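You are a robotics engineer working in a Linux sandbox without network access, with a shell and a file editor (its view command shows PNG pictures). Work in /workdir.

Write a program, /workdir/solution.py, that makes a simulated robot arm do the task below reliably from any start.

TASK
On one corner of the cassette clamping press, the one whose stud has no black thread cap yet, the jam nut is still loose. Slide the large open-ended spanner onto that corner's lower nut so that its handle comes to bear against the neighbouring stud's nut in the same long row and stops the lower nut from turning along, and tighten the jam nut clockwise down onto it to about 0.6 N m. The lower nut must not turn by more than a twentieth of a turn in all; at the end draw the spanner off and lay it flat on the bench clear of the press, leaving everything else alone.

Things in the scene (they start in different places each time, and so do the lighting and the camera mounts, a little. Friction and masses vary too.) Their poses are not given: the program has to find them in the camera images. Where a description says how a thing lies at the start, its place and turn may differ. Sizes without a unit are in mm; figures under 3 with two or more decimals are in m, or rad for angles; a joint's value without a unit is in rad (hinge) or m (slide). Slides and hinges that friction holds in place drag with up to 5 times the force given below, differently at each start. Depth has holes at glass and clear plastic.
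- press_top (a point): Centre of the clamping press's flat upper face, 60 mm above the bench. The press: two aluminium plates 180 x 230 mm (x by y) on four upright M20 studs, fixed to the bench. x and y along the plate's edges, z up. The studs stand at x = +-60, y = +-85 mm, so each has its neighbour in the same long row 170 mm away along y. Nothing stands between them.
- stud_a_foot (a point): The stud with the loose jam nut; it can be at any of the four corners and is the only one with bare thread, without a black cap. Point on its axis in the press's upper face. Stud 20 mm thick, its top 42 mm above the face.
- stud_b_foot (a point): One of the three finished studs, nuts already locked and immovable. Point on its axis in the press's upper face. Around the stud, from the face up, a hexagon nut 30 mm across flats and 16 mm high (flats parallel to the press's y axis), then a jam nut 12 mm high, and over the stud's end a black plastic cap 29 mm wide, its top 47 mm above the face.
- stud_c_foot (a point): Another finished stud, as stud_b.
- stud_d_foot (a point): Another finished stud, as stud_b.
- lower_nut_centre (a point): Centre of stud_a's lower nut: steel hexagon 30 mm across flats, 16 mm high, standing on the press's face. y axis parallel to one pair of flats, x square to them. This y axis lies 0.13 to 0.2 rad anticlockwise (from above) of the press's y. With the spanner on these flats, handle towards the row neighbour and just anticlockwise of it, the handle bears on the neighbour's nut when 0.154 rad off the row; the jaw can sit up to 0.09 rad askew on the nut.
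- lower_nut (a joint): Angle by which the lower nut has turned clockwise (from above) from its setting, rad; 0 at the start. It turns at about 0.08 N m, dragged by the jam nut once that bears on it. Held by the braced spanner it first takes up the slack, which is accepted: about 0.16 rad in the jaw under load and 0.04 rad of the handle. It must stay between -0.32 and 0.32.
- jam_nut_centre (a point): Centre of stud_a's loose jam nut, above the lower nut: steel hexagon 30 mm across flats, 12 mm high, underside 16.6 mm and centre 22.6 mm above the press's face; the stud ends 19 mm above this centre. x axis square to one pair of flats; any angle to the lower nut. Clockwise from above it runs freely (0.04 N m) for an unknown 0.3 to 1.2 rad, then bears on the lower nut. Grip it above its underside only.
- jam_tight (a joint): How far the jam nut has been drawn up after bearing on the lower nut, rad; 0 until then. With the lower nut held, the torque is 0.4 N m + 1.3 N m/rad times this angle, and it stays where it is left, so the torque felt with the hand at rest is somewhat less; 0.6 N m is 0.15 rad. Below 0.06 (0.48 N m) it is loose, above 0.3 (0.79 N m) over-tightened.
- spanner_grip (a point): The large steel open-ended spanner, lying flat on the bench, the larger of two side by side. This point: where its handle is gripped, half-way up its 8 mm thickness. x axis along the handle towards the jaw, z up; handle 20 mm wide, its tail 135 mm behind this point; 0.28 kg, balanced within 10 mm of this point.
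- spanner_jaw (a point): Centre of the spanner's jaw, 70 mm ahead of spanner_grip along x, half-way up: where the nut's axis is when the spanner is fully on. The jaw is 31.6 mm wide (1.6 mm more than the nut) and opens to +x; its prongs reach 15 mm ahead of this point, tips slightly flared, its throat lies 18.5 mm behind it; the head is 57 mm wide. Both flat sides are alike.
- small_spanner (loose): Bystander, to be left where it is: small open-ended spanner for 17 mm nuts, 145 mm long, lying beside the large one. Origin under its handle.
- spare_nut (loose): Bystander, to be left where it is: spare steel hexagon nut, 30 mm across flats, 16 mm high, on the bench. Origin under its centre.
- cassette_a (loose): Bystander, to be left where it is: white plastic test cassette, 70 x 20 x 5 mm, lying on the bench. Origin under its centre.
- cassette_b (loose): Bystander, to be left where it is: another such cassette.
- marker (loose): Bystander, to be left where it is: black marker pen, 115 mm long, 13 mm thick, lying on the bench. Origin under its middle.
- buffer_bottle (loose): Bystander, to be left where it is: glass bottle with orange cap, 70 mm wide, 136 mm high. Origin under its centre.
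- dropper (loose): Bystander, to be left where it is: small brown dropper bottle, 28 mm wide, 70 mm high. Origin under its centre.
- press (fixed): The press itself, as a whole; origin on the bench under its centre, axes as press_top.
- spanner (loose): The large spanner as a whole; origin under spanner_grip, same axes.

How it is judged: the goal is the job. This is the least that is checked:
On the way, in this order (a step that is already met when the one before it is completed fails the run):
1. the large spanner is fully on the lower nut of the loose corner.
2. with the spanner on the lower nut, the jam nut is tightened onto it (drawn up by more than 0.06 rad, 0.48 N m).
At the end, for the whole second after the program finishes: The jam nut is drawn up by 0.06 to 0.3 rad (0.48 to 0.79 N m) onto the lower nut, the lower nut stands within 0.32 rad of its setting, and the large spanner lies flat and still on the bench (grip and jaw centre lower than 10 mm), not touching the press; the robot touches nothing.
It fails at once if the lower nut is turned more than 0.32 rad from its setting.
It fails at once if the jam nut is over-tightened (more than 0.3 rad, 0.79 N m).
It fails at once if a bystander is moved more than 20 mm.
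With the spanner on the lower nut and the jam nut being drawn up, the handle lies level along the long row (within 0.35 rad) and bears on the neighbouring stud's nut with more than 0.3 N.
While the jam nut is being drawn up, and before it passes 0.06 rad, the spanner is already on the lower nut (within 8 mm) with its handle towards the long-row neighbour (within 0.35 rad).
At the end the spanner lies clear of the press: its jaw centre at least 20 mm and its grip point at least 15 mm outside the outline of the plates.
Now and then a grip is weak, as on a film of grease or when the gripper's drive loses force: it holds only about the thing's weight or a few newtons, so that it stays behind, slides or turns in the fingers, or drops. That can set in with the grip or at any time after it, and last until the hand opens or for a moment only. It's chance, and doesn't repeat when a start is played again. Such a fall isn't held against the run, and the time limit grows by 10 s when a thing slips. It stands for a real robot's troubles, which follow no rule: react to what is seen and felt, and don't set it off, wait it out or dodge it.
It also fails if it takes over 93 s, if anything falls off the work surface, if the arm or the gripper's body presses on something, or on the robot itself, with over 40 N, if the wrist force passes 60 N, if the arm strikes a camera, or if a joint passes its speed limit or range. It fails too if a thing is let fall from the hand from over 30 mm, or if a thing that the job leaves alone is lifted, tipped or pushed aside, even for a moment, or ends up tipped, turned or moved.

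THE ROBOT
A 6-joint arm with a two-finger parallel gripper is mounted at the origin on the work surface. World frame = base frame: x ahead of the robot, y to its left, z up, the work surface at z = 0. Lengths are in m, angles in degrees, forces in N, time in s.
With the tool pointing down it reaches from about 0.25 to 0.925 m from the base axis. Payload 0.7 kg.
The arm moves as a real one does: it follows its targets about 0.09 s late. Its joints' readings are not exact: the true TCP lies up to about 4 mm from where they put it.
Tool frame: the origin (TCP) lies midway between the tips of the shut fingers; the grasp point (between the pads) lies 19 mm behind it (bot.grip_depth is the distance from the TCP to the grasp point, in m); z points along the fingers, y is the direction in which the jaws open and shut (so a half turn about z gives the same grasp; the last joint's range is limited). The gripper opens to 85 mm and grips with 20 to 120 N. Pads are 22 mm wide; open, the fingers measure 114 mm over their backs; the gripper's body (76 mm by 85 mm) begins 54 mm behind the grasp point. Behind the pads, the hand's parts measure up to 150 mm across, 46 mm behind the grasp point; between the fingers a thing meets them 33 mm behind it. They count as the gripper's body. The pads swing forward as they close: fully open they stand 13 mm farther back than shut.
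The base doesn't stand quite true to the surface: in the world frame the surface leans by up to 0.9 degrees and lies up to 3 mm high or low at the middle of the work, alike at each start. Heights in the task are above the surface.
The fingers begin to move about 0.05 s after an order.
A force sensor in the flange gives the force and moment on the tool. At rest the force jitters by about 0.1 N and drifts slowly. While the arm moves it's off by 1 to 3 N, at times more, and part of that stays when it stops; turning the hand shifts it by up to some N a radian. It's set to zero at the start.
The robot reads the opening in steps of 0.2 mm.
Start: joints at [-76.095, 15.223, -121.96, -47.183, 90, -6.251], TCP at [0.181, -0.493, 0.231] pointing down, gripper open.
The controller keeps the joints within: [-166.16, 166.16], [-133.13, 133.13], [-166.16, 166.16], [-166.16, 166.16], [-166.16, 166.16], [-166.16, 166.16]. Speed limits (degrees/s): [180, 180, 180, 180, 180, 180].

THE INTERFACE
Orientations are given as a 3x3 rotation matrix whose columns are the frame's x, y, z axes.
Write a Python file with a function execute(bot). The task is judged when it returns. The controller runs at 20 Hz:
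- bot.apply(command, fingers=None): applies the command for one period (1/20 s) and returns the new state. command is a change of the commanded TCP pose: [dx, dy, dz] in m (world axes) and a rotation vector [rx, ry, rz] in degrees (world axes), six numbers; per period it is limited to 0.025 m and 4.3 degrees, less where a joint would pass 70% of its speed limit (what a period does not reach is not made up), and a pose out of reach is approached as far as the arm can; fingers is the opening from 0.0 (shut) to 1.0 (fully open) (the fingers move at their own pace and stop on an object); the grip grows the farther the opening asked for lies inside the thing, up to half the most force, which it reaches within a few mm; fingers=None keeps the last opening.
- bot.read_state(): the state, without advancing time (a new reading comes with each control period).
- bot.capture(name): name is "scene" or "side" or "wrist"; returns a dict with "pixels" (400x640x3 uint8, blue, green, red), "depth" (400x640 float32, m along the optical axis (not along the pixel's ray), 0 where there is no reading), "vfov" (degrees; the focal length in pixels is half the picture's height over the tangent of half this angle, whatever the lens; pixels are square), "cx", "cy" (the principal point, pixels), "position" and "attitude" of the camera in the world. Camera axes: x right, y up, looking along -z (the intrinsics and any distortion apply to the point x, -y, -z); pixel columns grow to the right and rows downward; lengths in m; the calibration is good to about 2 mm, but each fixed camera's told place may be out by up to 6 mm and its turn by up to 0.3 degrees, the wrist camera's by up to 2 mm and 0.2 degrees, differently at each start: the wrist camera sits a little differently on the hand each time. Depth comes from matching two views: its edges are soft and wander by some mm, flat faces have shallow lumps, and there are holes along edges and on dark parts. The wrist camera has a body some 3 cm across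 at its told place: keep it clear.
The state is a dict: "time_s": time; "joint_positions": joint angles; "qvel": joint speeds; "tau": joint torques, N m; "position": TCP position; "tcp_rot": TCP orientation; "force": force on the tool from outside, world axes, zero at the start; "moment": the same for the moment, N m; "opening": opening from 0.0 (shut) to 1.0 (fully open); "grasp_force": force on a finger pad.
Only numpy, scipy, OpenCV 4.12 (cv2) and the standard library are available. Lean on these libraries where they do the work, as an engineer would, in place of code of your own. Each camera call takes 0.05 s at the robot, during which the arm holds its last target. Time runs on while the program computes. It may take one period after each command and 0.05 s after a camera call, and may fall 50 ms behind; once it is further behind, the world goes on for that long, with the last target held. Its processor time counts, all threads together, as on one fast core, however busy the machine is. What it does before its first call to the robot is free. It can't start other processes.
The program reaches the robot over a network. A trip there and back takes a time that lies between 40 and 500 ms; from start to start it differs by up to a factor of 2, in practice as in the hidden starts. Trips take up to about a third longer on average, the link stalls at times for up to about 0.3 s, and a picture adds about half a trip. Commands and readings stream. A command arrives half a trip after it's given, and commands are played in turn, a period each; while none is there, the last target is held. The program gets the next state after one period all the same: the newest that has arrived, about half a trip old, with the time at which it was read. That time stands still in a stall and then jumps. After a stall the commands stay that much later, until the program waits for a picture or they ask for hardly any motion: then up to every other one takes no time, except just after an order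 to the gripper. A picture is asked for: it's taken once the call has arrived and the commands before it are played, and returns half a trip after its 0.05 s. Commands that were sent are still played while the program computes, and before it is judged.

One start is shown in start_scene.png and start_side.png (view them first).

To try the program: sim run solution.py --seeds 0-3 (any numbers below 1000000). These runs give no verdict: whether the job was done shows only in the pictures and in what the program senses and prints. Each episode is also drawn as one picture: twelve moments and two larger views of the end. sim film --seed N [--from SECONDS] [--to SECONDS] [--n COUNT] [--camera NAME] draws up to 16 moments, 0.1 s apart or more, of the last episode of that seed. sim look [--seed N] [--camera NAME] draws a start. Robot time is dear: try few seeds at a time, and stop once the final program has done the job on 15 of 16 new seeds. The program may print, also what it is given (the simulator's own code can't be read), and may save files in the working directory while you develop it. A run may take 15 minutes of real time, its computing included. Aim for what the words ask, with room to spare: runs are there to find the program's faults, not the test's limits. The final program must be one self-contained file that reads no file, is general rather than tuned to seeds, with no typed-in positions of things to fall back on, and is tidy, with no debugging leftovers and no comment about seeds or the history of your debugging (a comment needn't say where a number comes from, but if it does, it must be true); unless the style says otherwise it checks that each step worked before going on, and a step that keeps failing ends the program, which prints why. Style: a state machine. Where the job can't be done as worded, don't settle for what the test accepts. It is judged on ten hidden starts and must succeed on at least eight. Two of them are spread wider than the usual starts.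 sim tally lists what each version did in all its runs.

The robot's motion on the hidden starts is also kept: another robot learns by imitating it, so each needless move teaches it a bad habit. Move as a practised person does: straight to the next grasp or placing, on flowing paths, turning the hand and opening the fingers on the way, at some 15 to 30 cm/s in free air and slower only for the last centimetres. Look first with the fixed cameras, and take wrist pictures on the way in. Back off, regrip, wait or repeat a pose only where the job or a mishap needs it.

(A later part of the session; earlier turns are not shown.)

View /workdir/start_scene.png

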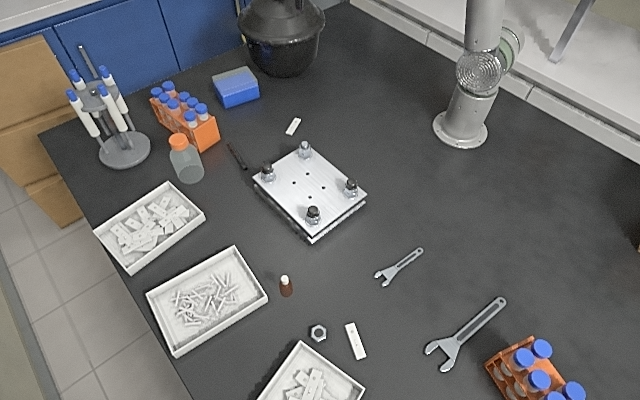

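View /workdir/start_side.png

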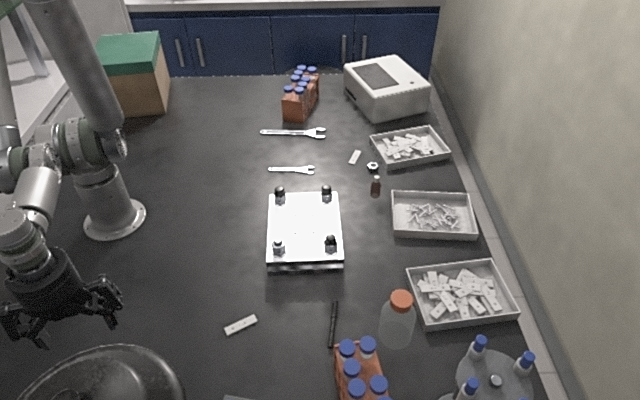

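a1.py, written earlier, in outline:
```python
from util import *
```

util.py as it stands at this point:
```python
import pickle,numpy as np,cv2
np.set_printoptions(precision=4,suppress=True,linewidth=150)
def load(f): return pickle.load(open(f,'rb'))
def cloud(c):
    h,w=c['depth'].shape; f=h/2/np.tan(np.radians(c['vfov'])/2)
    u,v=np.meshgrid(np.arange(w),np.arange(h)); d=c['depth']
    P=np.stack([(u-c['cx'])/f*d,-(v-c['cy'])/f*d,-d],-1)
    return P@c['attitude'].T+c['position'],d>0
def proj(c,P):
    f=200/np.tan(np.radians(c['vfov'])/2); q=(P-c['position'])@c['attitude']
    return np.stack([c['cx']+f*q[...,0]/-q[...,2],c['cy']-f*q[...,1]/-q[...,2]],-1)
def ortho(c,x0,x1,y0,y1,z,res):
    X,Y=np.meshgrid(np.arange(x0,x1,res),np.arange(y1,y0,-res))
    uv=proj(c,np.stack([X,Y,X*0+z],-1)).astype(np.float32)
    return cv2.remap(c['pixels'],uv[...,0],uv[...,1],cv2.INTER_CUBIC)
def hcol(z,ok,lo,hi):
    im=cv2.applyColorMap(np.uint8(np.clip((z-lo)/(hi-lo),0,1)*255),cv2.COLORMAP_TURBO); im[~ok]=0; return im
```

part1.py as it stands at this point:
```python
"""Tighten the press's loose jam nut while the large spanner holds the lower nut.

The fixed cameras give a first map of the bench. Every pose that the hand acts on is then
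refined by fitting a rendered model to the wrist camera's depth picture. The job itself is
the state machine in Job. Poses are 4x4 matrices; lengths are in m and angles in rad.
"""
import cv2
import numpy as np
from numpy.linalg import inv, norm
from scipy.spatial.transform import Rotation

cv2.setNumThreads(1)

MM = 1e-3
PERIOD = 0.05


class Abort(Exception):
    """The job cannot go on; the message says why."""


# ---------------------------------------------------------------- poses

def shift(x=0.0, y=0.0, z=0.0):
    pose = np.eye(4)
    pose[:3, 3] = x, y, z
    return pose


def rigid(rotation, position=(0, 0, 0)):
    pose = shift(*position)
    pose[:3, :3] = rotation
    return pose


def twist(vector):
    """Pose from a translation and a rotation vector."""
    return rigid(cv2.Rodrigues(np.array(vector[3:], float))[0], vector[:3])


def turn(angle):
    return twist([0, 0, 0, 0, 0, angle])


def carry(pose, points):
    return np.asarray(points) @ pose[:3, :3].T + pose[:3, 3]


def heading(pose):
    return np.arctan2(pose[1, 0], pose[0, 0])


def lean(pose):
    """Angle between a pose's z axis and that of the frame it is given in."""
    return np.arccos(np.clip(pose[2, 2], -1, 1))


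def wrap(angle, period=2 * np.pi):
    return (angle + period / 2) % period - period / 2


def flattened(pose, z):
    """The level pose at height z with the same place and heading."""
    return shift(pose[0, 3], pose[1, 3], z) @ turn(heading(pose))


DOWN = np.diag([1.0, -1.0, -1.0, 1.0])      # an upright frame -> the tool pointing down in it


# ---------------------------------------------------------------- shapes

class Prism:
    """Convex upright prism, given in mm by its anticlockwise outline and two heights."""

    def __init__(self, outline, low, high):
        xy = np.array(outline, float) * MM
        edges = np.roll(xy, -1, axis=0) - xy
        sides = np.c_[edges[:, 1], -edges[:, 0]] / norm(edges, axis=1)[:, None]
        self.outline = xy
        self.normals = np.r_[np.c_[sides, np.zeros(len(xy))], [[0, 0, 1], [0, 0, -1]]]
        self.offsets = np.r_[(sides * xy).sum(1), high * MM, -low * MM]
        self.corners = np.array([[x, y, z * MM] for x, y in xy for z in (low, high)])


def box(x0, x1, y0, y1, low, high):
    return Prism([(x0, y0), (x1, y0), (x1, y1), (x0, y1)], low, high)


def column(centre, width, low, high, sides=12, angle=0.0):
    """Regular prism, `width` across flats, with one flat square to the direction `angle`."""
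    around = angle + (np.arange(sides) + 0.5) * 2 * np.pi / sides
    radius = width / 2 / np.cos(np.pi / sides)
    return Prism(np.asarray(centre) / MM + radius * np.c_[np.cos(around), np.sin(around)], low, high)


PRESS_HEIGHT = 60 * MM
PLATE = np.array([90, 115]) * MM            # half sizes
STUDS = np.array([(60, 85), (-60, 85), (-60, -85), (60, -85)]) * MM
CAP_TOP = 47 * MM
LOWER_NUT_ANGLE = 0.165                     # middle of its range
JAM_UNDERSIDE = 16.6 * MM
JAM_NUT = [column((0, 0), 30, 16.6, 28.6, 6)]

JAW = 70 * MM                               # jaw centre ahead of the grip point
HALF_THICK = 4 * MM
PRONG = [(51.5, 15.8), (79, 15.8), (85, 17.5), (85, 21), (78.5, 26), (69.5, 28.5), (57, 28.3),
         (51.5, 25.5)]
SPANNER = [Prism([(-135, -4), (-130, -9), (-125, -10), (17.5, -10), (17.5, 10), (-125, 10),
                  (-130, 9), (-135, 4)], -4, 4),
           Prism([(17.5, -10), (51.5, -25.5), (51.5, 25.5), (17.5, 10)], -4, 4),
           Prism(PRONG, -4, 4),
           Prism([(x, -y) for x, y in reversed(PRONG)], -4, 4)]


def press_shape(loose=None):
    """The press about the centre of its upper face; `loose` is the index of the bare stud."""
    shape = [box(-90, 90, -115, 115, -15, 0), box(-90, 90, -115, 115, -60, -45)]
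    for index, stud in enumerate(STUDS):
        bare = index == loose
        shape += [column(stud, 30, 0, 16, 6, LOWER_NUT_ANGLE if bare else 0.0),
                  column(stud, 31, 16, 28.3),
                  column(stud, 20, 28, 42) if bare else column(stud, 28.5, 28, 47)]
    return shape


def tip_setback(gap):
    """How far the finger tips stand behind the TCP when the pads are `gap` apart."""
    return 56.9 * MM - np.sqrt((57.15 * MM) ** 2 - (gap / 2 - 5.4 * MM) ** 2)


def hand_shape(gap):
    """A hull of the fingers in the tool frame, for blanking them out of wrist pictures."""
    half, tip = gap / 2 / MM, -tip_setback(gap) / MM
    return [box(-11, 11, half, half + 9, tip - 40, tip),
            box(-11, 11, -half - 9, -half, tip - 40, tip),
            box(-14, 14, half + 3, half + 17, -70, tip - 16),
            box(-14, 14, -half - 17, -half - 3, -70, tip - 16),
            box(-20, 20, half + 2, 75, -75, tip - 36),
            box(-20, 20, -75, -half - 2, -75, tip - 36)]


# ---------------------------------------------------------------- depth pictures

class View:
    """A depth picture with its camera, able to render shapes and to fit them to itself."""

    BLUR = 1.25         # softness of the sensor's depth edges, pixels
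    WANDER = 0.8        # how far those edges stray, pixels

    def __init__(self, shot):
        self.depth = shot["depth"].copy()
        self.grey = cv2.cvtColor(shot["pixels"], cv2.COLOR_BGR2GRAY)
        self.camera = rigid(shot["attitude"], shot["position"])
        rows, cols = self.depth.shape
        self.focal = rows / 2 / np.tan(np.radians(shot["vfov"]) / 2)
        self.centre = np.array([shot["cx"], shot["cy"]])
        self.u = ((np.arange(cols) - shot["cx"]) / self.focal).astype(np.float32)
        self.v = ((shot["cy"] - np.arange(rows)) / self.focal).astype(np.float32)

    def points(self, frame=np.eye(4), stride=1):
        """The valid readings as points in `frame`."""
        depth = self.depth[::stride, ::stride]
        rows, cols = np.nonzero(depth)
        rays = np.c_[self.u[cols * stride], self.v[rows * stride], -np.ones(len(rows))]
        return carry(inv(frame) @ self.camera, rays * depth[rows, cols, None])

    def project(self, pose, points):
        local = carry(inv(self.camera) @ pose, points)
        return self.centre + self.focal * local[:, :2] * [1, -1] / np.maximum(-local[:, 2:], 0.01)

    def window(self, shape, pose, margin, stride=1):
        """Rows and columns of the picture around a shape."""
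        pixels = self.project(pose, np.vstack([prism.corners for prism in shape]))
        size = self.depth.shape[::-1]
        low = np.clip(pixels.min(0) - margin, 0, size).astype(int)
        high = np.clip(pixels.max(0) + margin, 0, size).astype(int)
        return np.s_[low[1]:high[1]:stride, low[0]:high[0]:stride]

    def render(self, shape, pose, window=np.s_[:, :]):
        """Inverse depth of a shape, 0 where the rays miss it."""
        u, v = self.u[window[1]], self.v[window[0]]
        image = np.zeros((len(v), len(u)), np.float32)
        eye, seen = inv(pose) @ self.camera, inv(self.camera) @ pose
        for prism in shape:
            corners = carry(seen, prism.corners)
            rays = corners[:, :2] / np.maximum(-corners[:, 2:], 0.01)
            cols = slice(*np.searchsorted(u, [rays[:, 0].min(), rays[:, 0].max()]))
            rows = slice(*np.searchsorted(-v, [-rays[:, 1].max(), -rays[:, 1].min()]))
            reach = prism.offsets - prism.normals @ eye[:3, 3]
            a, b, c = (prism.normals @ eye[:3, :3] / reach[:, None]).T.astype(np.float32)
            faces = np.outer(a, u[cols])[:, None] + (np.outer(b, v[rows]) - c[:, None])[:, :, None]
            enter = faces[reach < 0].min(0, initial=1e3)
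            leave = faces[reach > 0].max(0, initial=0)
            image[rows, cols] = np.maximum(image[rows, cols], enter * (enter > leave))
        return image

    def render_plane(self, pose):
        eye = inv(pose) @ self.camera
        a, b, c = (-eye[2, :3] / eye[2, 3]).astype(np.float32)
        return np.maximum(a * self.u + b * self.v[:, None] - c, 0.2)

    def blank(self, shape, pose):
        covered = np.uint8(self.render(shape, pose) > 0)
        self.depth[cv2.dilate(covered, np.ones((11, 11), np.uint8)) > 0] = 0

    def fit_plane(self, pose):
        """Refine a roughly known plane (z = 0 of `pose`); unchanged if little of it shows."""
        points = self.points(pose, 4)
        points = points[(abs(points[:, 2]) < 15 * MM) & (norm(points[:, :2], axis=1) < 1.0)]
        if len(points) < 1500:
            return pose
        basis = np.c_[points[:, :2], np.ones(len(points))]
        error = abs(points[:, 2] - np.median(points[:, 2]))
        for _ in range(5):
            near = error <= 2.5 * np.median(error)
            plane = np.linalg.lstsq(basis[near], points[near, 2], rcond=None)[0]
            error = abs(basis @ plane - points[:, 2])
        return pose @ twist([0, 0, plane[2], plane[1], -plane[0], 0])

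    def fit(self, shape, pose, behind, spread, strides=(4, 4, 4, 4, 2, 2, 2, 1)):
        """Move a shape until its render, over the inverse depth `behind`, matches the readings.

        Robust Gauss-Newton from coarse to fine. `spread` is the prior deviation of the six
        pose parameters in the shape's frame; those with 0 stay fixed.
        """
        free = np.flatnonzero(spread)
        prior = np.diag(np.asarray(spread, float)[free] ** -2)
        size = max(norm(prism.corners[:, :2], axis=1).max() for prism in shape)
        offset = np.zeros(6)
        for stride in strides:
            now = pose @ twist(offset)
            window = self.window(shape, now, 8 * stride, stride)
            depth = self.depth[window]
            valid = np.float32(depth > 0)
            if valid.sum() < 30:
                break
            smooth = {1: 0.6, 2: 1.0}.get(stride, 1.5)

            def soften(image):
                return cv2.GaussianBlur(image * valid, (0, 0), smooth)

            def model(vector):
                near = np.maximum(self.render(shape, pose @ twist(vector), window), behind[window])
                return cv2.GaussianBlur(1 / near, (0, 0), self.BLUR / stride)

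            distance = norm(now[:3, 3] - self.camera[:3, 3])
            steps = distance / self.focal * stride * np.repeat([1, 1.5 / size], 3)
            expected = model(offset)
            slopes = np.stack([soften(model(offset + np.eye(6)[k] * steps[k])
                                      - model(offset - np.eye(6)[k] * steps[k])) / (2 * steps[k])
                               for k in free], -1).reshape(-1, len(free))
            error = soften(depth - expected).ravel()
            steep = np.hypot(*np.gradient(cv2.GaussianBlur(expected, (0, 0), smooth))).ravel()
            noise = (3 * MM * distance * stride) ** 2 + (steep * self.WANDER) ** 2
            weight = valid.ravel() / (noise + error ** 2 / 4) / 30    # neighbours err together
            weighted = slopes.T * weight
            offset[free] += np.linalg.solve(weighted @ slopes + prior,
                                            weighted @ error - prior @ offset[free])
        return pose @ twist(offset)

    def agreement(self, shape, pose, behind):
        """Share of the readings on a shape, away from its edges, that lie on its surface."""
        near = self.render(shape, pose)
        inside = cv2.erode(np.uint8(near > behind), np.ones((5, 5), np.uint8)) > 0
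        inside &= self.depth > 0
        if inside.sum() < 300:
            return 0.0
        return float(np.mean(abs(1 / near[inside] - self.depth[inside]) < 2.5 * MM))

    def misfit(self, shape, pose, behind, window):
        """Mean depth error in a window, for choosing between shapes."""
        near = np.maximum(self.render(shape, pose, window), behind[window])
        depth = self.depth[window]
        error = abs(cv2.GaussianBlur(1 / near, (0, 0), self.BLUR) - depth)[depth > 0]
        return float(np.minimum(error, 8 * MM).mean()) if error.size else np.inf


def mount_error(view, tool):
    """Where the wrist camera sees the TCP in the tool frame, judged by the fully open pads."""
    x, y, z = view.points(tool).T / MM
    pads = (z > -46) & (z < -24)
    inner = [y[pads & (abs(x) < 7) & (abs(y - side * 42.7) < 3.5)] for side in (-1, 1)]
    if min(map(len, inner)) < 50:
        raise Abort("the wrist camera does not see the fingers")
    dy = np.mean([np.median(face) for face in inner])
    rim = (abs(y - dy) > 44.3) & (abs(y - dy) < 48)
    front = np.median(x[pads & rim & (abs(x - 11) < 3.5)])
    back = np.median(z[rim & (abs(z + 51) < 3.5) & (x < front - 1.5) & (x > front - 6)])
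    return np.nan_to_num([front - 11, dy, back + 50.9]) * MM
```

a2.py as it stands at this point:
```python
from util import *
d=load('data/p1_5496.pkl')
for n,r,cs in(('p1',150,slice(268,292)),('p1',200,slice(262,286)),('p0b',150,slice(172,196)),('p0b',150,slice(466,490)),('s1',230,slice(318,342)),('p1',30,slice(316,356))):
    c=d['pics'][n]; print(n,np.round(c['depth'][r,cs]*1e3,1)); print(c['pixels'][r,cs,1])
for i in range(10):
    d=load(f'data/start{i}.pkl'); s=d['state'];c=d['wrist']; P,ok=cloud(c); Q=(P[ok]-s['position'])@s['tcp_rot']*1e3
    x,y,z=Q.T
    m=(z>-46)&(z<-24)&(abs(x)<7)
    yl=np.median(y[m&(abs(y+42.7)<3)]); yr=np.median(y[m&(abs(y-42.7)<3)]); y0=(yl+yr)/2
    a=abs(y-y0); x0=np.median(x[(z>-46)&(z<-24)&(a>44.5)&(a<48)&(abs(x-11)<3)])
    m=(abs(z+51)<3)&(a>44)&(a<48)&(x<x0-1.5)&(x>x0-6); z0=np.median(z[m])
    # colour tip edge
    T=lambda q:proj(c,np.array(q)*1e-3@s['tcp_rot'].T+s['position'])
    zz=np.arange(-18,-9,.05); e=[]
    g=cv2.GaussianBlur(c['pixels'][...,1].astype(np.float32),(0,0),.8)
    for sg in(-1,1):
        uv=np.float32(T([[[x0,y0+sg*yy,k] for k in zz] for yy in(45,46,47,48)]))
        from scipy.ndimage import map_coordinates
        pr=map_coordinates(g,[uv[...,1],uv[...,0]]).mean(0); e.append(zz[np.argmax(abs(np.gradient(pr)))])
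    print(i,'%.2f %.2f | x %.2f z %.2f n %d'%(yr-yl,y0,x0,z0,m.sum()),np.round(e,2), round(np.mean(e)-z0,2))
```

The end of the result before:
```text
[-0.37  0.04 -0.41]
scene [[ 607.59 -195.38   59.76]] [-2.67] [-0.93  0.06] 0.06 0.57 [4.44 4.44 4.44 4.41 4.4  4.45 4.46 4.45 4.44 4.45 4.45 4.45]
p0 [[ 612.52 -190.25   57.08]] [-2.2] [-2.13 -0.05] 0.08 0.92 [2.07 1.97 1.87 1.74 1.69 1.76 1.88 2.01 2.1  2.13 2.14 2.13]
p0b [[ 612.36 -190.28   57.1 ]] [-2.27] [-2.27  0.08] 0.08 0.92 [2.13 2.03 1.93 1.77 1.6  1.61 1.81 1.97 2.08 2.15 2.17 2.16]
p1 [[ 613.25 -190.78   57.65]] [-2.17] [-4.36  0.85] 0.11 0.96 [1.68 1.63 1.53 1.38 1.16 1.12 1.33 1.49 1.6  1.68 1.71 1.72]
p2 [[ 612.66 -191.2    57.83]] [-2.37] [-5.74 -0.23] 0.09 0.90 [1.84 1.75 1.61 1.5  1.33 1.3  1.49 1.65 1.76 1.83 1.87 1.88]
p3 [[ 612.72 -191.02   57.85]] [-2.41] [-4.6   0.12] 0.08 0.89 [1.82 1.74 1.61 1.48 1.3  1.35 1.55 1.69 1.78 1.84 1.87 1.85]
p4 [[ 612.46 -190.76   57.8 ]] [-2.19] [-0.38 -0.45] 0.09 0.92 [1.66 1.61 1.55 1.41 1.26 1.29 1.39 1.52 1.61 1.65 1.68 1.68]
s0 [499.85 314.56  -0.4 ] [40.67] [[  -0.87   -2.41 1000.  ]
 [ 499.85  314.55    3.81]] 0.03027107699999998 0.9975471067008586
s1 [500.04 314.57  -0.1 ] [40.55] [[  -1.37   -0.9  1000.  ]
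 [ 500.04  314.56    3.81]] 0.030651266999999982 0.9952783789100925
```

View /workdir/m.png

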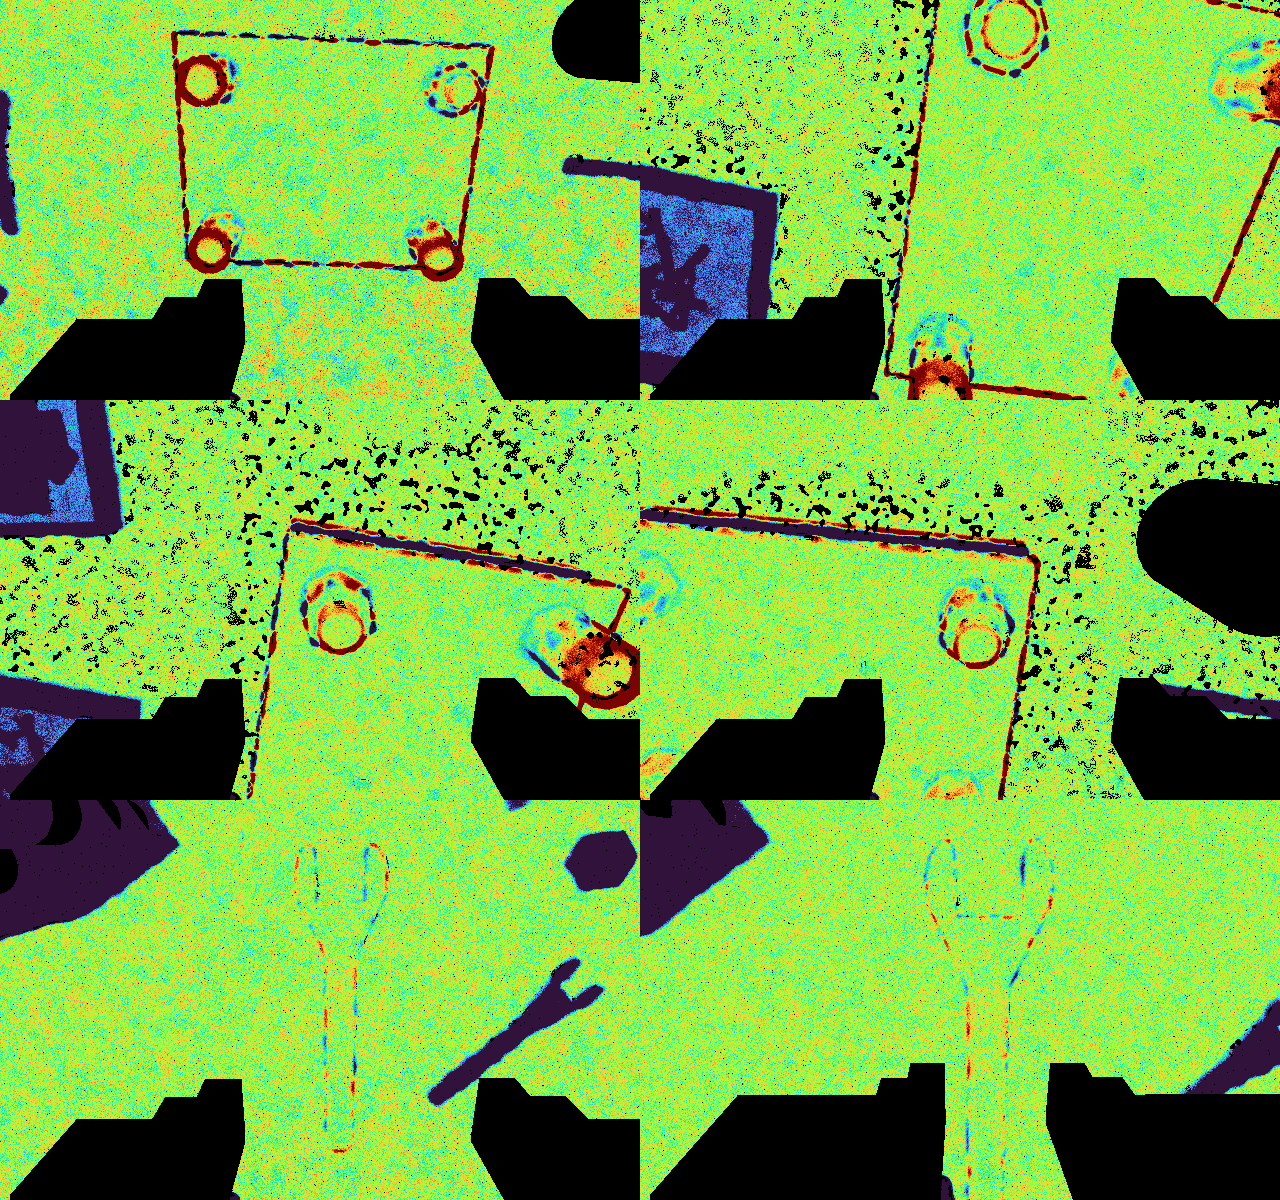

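```bash
cd /workdir; cat >> a4.py <<'E'
from a1 import plot
caps=[];bare=[];side=[];crop=[]
for n in('p1','p2','p3','p4'):
    v=wv(n); b=v.fit_plane(bench); bg=v.render_plane(b); P=v.fit(sh,P0,bg,[.01,.01,.01,.02,.02,.05]); Q=v.points(P)
    for k in range(4):
        r=norm(Q[:,:2]-STUDS[k],axis=1); (bare if k==3 else caps).append(np.c_[r,-Q[:,2]][r<.025])
    if n=='p2': side=np.c_[-Q[:,1],-Q[:,2]][abs(Q[:,0])<.04]
    if n in('p1','p2'):
        im=cv2.resize(np.uint8(255*(pics[n]['pixels']/255.)**.6),None,fx=3,fy=3,interpolation=cv2.INTER_CUBIC)
        for pr in [sh[0]]+sh[2:]:
            uv=(v.project(P,pr.corners[1::2])+.5)*3-.5
            for q in uv: cv2.circle(im,tuple(np.int32(q*8)),12,(0,0,255),-1,cv2.LINE_AA,3)
        crop.append(im[:600,780:] if n=='p1' else im[330:930,780:])
cv2.imwrite('m.png',np.hstack([plot(np.vstack(caps),(0,.025),(-.055,.02)),plot(np.vstack(bare),(0,.025),(-.055,.02)),plot(side,(.08,.125),(-.01,.065))[:750]]))
cv2.imwrite('m2.png',np.vstack(crop))
E
OMP_NUM_THREADS=1 python3 a4.py >/dev/null
```

View /workdir/m.png

View /workdir/m2.png

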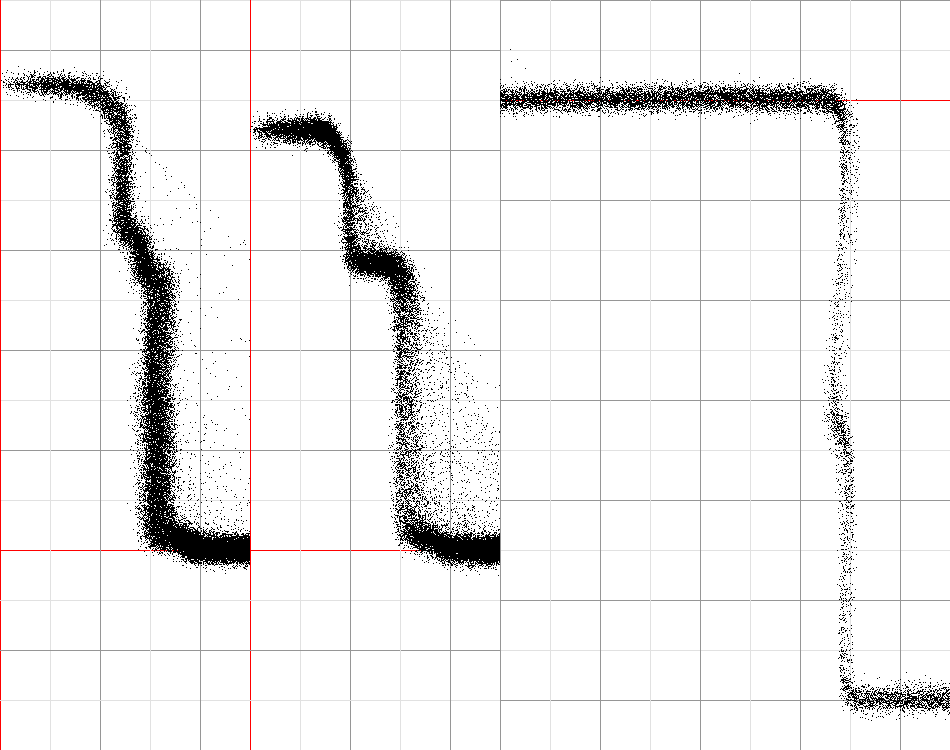

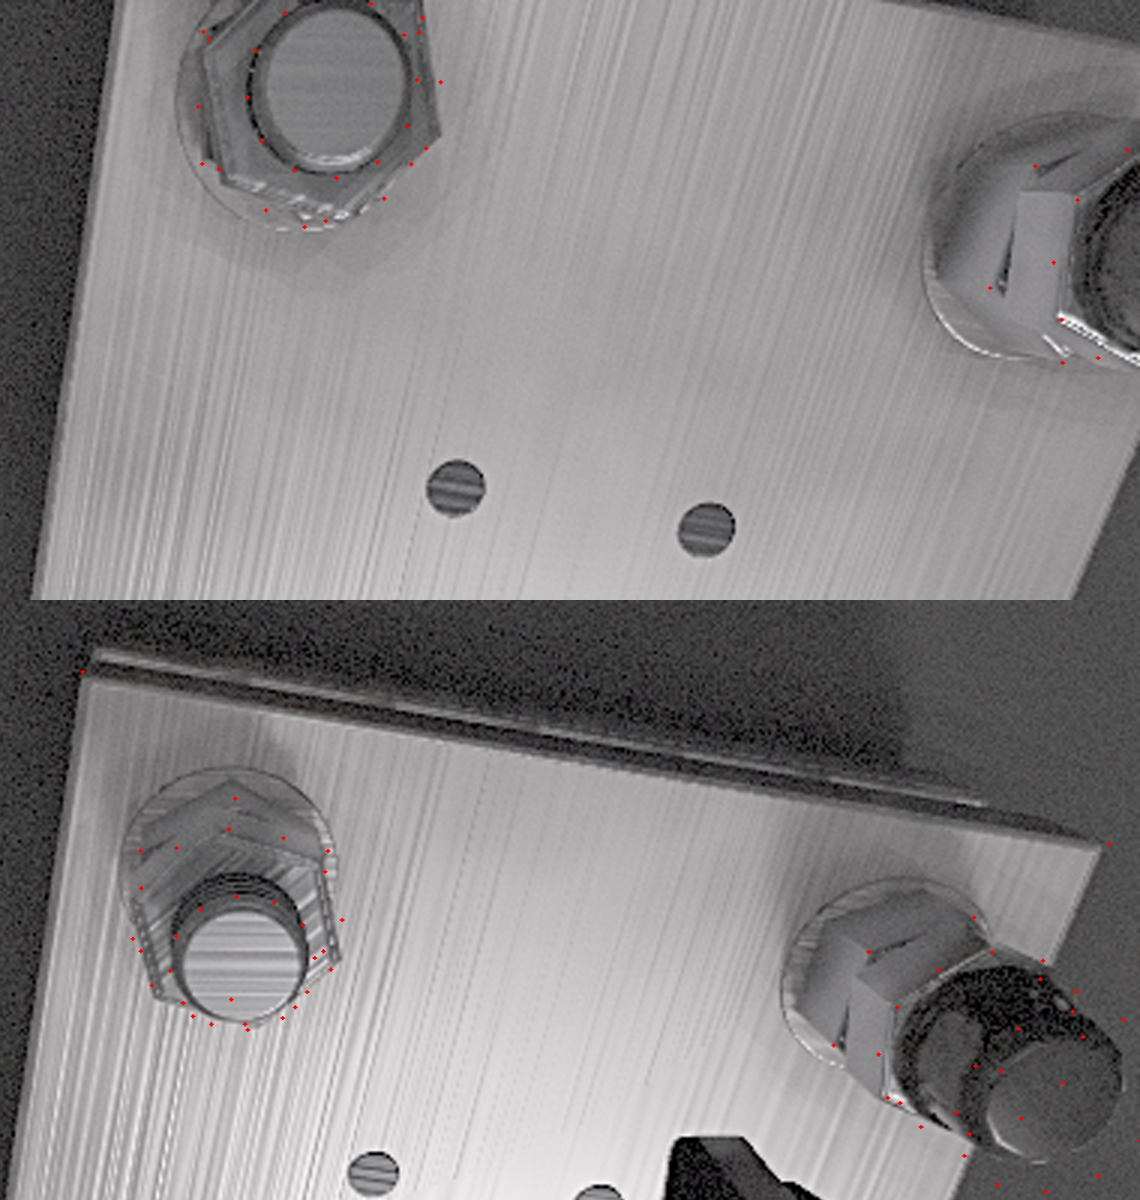

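```bash
cd /workdir; python3 - <<'E'
s=open('part1.py').read()
s=s.replace('''    shape = [box(-90, 90, -115, 115, -15, 0), box(-90, 90, -115, 115, -60, -45)]
    for index, stud in enumerate(STUDS):
        bare = index == loose
        shape += [column(stud, 30, 0, 16, 6, LOWER_NUT_ANGLE if bare else 0.0),
                  column(stud, 31, 16, 28.3),
                  column(stud, 20, 28, 42) if bare else column(stud, 28.5, 28, 47)]
    return shape
''','''    shape = [box(-90, 90, -115, 115, -60, -1.5), box(-88.5, 88.5, -113.5, 113.5, -2, 0)]
    for index, stud in enumerate(STUDS):
        if index == loose:
            shape += [column(stud, 30, 0, 16, 6, LOWER_NUT_ANGLE), column(stud, jam_width, 16, 28.6),
                      column(stud, 19, 28, 42)]
        else:
            shape += [column(stud, 30, 0, 16, 6), column(stud, 30.5, 16, 29),
                      column(stud, 24, 28, 44), column(stud, 20, 44, 46.7)]
    return shape
''').replace("def press_shape(loose=None):","def press_shape(loose=None, jam_width=30.5):")
s=s.replace('''    """The press about the centre of its upper face; `loose` is the index of the bare stud."""''','''    """The press about the centre of its upper face; `loose` is the index of the bare stud.

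    The jam nuts stand at unknown angles, so they are drawn round.
    """''')
open('part1.py','w').write(s)
E
cat > part2.py <<'E'


# ---------------------------------------------------------------- the bench from above

CELL = 4 * MM
GRID_ORIGIN = np.array([0.0, -0.72])
GRID_SIZE = (360, 232)                      # rows along y, columns along x
CELLS = GRID_ORIGIN + CELL * np.dstack(np.meshgrid(np.arange(GRID_SIZE[1]), np.arange(GRID_SIZE[0])))


def to_cells(xy):
    return (np.asarray(xy)[..., :2] - GRID_ORIGIN) / CELL


def grow(image, radius):
    size = 2 * round(radius / CELL) + 1
    return cv2.dilate(image, cv2.getStructuringElement(cv2.MORPH_ELLIPSE, (size, size)))


def footprint(shape, pose, origin=GRID_ORIGIN, size=GRID_SIZE):
    image = np.zeros(size, np.uint8)
    for prism in shape:
        outline = (carry(pose, prism.corners[::2])[:, :2] - origin) / CELL
        cv2.fillConvexPoly(image, np.int32(outline * 16), 1, shift=4)
    return image


def spanner_stamp(angle):
    """The spanner's footprint at a heading, with its grip point in the middle cell."""
    return footprint(SPANNER, turn(angle), -44 * CELL, (89, 89))


def height_map(points, ceiling):
    """Highest point below `ceiling` in each cell, NaN where there is none."""
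    cols, rows = np.round(to_cells(points)).astype(int).T
    keep = ((cols >= 0) & (cols < GRID_SIZE[1]) & (rows >= 0) & (rows < GRID_SIZE[0])
            & (points[:, 2] > -0.02) & (points[:, 2] < ceiling))
    heights = np.full(GRID_SIZE[0] * GRID_SIZE[1], -1, np.float32)
    np.maximum.at(heights, (rows * GRID_SIZE[1] + cols)[keep], np.float32(points[keep, 2]))
    return np.where(heights > -1, heights, np.nan).reshape(GRID_SIZE)


def press_candidates(heights):
    """Rough poses (bench frame) of patches with the press's height and size, best first."""
    level = np.uint8((heights > PRESS_HEIGHT - 6 * MM) & (heights < PRESS_HEIGHT + 55 * MM))
    level = cv2.morphologyEx(level, cv2.MORPH_CLOSE, np.ones((2, 2)))
    level = cv2.morphologyEx(level, cv2.MORPH_OPEN, np.ones((5, 5)))
    found = []
    for contour in cv2.findContours(level, cv2.RETR_EXTERNAL, cv2.CHAIN_APPROX_SIMPLE)[0]:
        centre, sides, angle = cv2.minAreaRect(contour)
        error = norm(np.sort(sides) * CELL - 2 * PLATE)
        angle = wrap(np.radians(angle + 90 * (sides[0] > sides[1])), np.pi)
        if error < 50 * MM:
            place = GRID_ORIGIN + CELL * (np.array(centre) - 1)
            found.append((error, shift(*place, PRESS_HEIGHT) @ turn(angle)))
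    return [pose for _, pose in sorted(found, key=lambda item: item[0])]


def spanner_candidates(evidence, count):
    """Places and headings at which the spanner's outline best matches `evidence` (-1..1)."""
    x, y, width, height = cv2.boundingRect(np.uint8(evidence != 0))
    crop = np.float32(evidence[y:y + height, x:x + width])
    found = []
    for angle in np.radians(np.arange(0, 360, 6)) if crop.size else ():
        inside = spanner_stamp(angle)
        around = grow(inside, 12 * MM) - inside
        kernel = np.float32(inside / inside.sum() - around / around.sum())
        scores = cv2.filter2D(crop, -1, kernel, borderType=cv2.BORDER_CONSTANT)
        _, score, _, (col, row) = cv2.minMaxLoc(scores)
        found.append((score, angle, CELLS[y + row, x + col]))
    best = []
    for _, angle, place in sorted(found, key=lambda item: -item[0]):
        if len(best) < count and all(abs(wrap(angle - heading(other))) > 0.3 for other in best):
            best.append(shift(*place) @ turn(angle))
    return best


class BenchMap:
    """What stands on the bench, in the bench frame, as the fixed cameras saw it at the start."""

    def __init__(self, views, frames, ceiling):
        self.ceiling = ceiling
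        maps = [height_map(view.points(frame), ceiling) for view, frame in zip(views, frames)]
        tall = np.fmax(*maps)
        self.taken = cv2.morphologyEx(np.uint8(np.isnan(tall)), cv2.MORPH_OPEN, np.ones((3, 3)))
        for view, frame, heights in zip(views, frames, maps):
            pixels = view.project(frame, np.c_[CELLS.reshape(-1, 2), np.zeros(heights.size)])
            grey = cv2.remap(cv2.GaussianBlur(view.grey, (0, 0), 1),
                             np.float32(pixels).reshape(*GRID_SIZE, 2), None, cv2.INTER_LINEAR)
            usual = np.float32(cv2.medianBlur(grey, 15))
            self.taken |= (abs(grey - usual) > 15 + 0.15 * usual) & (heights < 15 * MM)
        self.taken |= cv2.medianBlur(np.nan_to_num(np.fmin(*maps)), 3) > 7 * MM
        self.taken |= grow(np.uint8(cv2.medianBlur(np.nan_to_num(tall), 3) > 40 * MM), 25 * MM)
        self.skyline = grow(np.nan_to_num(tall), 30 * MM)

    def vacate(self, spanner):
        self.taken &= 1 - grow(footprint(SPANNER, spanner), 12 * MM)

    def floor(self, points):
        """The least height at which a thing made of `points` passes over the bench safely."""
        cols, rows = np.clip(np.round(to_cells(points)), 0, np.array(GRID_SIZE[::-1]) - 1).astype(int).T
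        return min(float(self.skyline[rows, cols].max()) + 25 * MM, self.ceiling)

    def free_place(self, spanner, turns):
        """The free spot for the spanner that takes the least moving and turning to reach."""
        radius = norm(CELLS, axis=2)
        distance = norm(CELLS - spanner[:2, 3], axis=2) + 10 * ((radius < 0.31) | (radius > 0.75))
        options = []
        for change in turns:
            stamp = np.float32(grow(spanner_stamp(heading(spanner) + change), 25 * MM))
            cost = distance + 0.15 * abs(change) + 10 * (cv2.filter2D(np.float32(self.taken), -1, stamp) > 0.5)
            least, _, (col, row), _ = cv2.minMaxLoc(cost)
            options.append((least, change, CELLS[row, col]))
        cost, change, place = min(options, key=lambda item: item[0])
        if cost > 10:
            raise Abort("there is no free place on the bench for the spanner")
        return shift(*place, HALF_THICK) @ turn(heading(spanner) + change)


def bare_stud(views, presses):
    """Index of the stud whose end is brightest: the other three wear black caps."""
    score = np.zeros(len(STUDS))
    for view, press in zip(views, presses):
        ends = [view.grey[view.render([column(stud, 15, 35, 42)], press) > 0] for stud in STUDS]
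        if min(end.size for end in ends):
            score += np.log([np.median(end) + 10 for end in ends])
    return int(np.argmax(score))
E
cat > a5.py <<'E'
exec(open('part1.py').read()+open('part2.py').read())
from util import load
import time
np.set_printoptions(precision=2,suppress=True,linewidth=150)
ims=[]
for i in range(10):
    d=load(f'data/start{i}.pkl'); t=time.process_time()
    vs=[View(d[n]) for n in('scene','side')]; fr=[v.fit_plane(np.eye(4)) for v in vs]
    H=height_map(vs[0].points(fr[0]),.23); c=press_candidates(H); sh=press_shape()
    ps=[v.fit(sh,f@c[0],v.render_plane(f),[.01,.01,.005,0,0,.05],(2,2,2,1,1)) for v,f in zip(vs,fr)]
    k=bare_stud(vs,ps); t1=time.process_time()
    m=BenchMap(vs,fr,.23); t2=time.process_time()
    ev=np.nan_to_num(np.clip((H-.0045)/.003,-1,1))*(H<.016)
    cs=spanner_candidates(ev,3); t3=time.process_time()
    print(i,len(c),k,[[np.median(v.grey[v.render([column(s,15,35,42)],p)>0]).item() for s in STUDS] for v,p in zip(vs,ps)],(inv(fr[0])@ps[0])[:3,3]/MM,c[0][:2,3]/MM,np.degrees([heading(p) for p in ps+c]),'%.2f %.2f %.2f'%(t1-t,t2-t1,t3-t2))
    bg=vs[0].render_plane(fr[0])
    for s in cs:
        S=vs[0].fit(SPANNER,fr[0]@s@shift(z=.004),bg,[.01,.01,0,0,0,.1],(2,2,1,1)); print('    ',s[:2,3]/MM,np.degrees([heading(s),heading(S)]),S[:2,3]/MM,vs[0].agreement(SPANNER,S,bg),vs[0].misfit(SPANNER,S,bg,vs[0].window(SPANNER,S,3))/MM)
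    m.vacate(cs[0]); im=np.dstack([m.taken*120]*3).astype(np.uint8); im[...,0]=np.clip(m.skyline*1000,0,255)
    P=inv(fr[0])@ps[0]; sg=np.sign(STUDS[k,1]); S=P@shift(*STUDS[k])@turn(sg*np.pi/2+.154)@shift(-.104)
    pl=m.free_place(S,np.radians(np.arange(-90,91,15))); im[footprint(SPANNER,pl)>0]=(0,255,0); im[footprint(SPANNER,S)>0]=(0,0,255);im[footprint(SPANNER,cs[0])>0]=(0,255,255)
    ims.append(cv2.resize(im[::-1],None,fx=1.5,fy=1.5,interpolation=0))
cv2.imwrite('m.png',np.vstack([np.hstack(ims[:5]),np.hstack(ims[5:])]))
E
OMP_NUM_THREADS=1 python3 a5.py; OMP_NUM_THREADS=1 python3 a4.py | cut -c1-90
```

View /workdir/m.png

```text
0 1 3 [[107.0, 97.0, 92.0, 185.5], [81.0, 85.0, 94.5, 196.0]] [ 550.12 -109.7    59.71] [ 552.35 -106.78] [-2.97 -2.85 -2.2 ] 0.09 0.03 0.14
     [496. 312.] [42.   39.24] [496.63 312.22] 0.745697896749522 1.7289216630160809
     [432. 264.] [-144.  -142.3] [434.55 263.61] 0.6673913043478261 2.388653112575412
     [468. 280.] [-126.   -129.24] [465.75 280.74] 0.508 2.4891027715057135
1 1 1 [[90.5, 160.0, 83.5, 77.0], [93.0, 212.0, 100.0, 90.0]] [518.06 -93.08  59.63] [520.81 -90.12] [5.02 4.93 5.71] 0.08 0.03 0.13
     [428. 340.] [-12.   -12.28] [425.54 341.45] 0.8325688073394495 1.600964809767902
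     [344. 360.] [168.   168.37] [347.04 358.15] 0.705 1.9702550489455462
     [420. 344.] [150.   151.99] [416.38 344.51] 0.44621513944223107 2.452325075864792
2 1 2 [[98.0, 107.0, 196.5, 88.0], [108.0, 70.0, 247.0, 90.0]] [522.82 -95.28  59.27] [525.73 -91.73] [-11.64 -11.53 -10.71] 0.08 0.03 0.13
     [492. 200.] [180.   176.86] [491.33 197.35] 0.7492795389048992 1.67327921371907
     [572. 192.] [-6.   -6.23] [569.11 191.14] 0.6417112299465241 2.0430537406355143
     [504. 200.] [12.   10.75] [505.34 198.58] 0.44551282051282054 2.343101194128394
3 1 3 [[83.0, 83.0, 75.5, 142.0], [85.0, 81.5, 84.5, 248.0]] [ 556.22 -127.69   60.26] [ 557.56 -124.92] [8.55 8.1  8.13] 0.08 0.03 0.13
     [548. 236.] [-126.   -127.41] [548.97 237.97] 0.8111332007952287 1.5150540275499225
     [600. 308.] [54.   53.16] [597.76 302.49] 0.645045045045045 2.0453915931284428
     [556. 244.] [36.   37.18] [557.89 247.31] 0.5454545454545454 2.6188064366579056
4 1 1 [[80.5, 178.0, 93.5, 81.0], [75.5, 135.0, 84.0, 83.0]] [555.53 -66.26  59.46] [556.44 -65.06] [-6.44 -5.74 -7.5 ] 0.08 0.03 0.13
     [588. 180.] [144.   146.12] [590.56 178.55] 0.797979797979798 1.7183437012135983
     [660. 136.] [-30.   -31.89] [658.81 135.68] 0.668041237113402 2.0806510001420975
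     [596. 172.] [-48.   -46.74] [598.28 170.7 ] 0.5057034220532319 2.650259993970394
5 1 1 [[114.5, 206.5, 105.0, 100.0], [89.5, 255.0, 104.0, 87.0]] [563.88 -84.22  59.62] [563.76 -82.94] [4.98 5.18 4.4 ] 0.08 0.03 0.13
     [472. 240.] [-162.   -161.26] [473.21 238.97] 0.7173333333333334 1.5688836574554443
     [548. 264.] [18.   18.06] [547.31 263.79] 0.5872235872235873 1.9102414371445775
     [788. -96.] [174.   174.12] [797.57 -94.95] 0.1462140992167102 3.698505461215973
6 1 0 [[194.0, 98.5, 73.0, 67.5], [118.0, 56.5, 50.0, 49.0]] [520.5  -71.33  59.61] [521.53 -70.12] [14.56 14.31 14.04] 0.08 0.03 0.13
     [444. 252.] [-108.   -109.55] [444.31 252.77] 0.745049504950495 1.6608410514891148
     [472. 332.] [72.   70.84] [469.74 327.18] 0.6447963800904978 1.8974690465256572
     [444. 244.] [90.   87.99] [441.88 244.82] 0.4139941690962099 2.280913293361664
7 1 1 [[86.0, 152.0, 82.0, 93.0], [87.0, 154.0, 76.0, 89.0]] [527.19 -31.27  59.81] [529.61 -29.06] [2.8  3.11 2.49] 0.08 0.03 0.13
     [532. 172.] [162.   160.12] [531.47 173.17] 0.7112526539278131 2.270856872200966
     [604. 148.] [-18.   -19.28] [604.22 146.18] 0.5896907216494846 2.281100256368518
     [636. 140.] [180.   179.36] [631.39 140.  ] 0.3311965811965812 2.4829506874084473
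8 1 0 [[255.0, 176.0, 180.0, 156.0], [190.0, 108.0, 104.0, 104.0]] [532.64 -33.97  60.06] [534.21 -32.41] [8.37 8.41 8.43] 0.08 0.03 0.13
     [388. 248.] [-36.  -33.3] [388.65 248.79] 0.8142857142857143 1.7785661621019244
     [320. 296.] [144.  146.1] [319.77 293.96] 0.7004830917874396 2.3869932629168034
     [380. 252.] [162.   160.78] [378.44 252.22] 0.48412698412698413 2.4362949188798666
9 1 3 [[103.0, 89.0, 84.0, 192.0], [100.0, 113.0, 129.5, 232.0]] [551.48 -77.88  59.65] [553.78 -75.3 ] [-10.75 -10.5   -9.46] 0.08 0.03 0.13
     [464. 264.] [150.  149.7] [465.58 262.1 ] 0.712 1.9218404777348042
     [540. 220.] [-30.   -31.29] [535.3  220.23] 0.5828460038986355 2.3030638694763184
     [ 756. -324.] [-90.   -89.84] [ 758.4  -322.45] 0.0 5.172111559659243
[-0.37  0.04 -0.41]
scene [[ 605.78 -197.64   59.91]] [-2.87] [-0.61 -0.72] 0.07 0.62 [3.97 3.97 3.95 3.92 3.9
p0 [[ 612.57 -190.28   57.09]] [-2.2] [-1.49 -0.48] 0.09 0.95 [1.89 1.84 1.76 1.67 1.61 1.
p0b [[ 612.4  -190.35   57.12]] [-2.26] [-1.74 -0.36] 0.09 0.95 [2.05 2.   1.91 1.77 1.61 
p1 [[ 613.25 -190.9    57.63]] [-2.17] [-3.83  0.47] 0.14 0.98 [1.58 1.58 1.5  1.37 1.16 1
p2 [[ 612.85 -190.73   57.82]] [-2.33] [-4.15 -0.13] 0.10 0.94 [1.74 1.68 1.59 1.46 1.37 1
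p3 [[ 612.85 -190.54   57.82]] [-2.28] [-3.59 -0.81] 0.09 0.93 [1.77 1.72 1.63 1.5  1.39 1
p4 [[ 612.02 -190.83   57.83]] [-2.16] [ 0.09 -0.28] 0.10 0.94 [1.64 1.63 1.58 1.47 1.33 1
s0 [499.85 314.56  -0.4 ] [40.67] [[  -0.87   -2.41 1000.  ]
 [ 499.85  314.55    3.81]] 0.03032402700000003 0.9975471067008586
s1 [500.04 314.57  -0.1 ] [40.55] [[  -1.37   -0.9  1000.  ]
 [ 500.04  314.56    3.81]] 0.031816748000000006 0.9952783789100925
```

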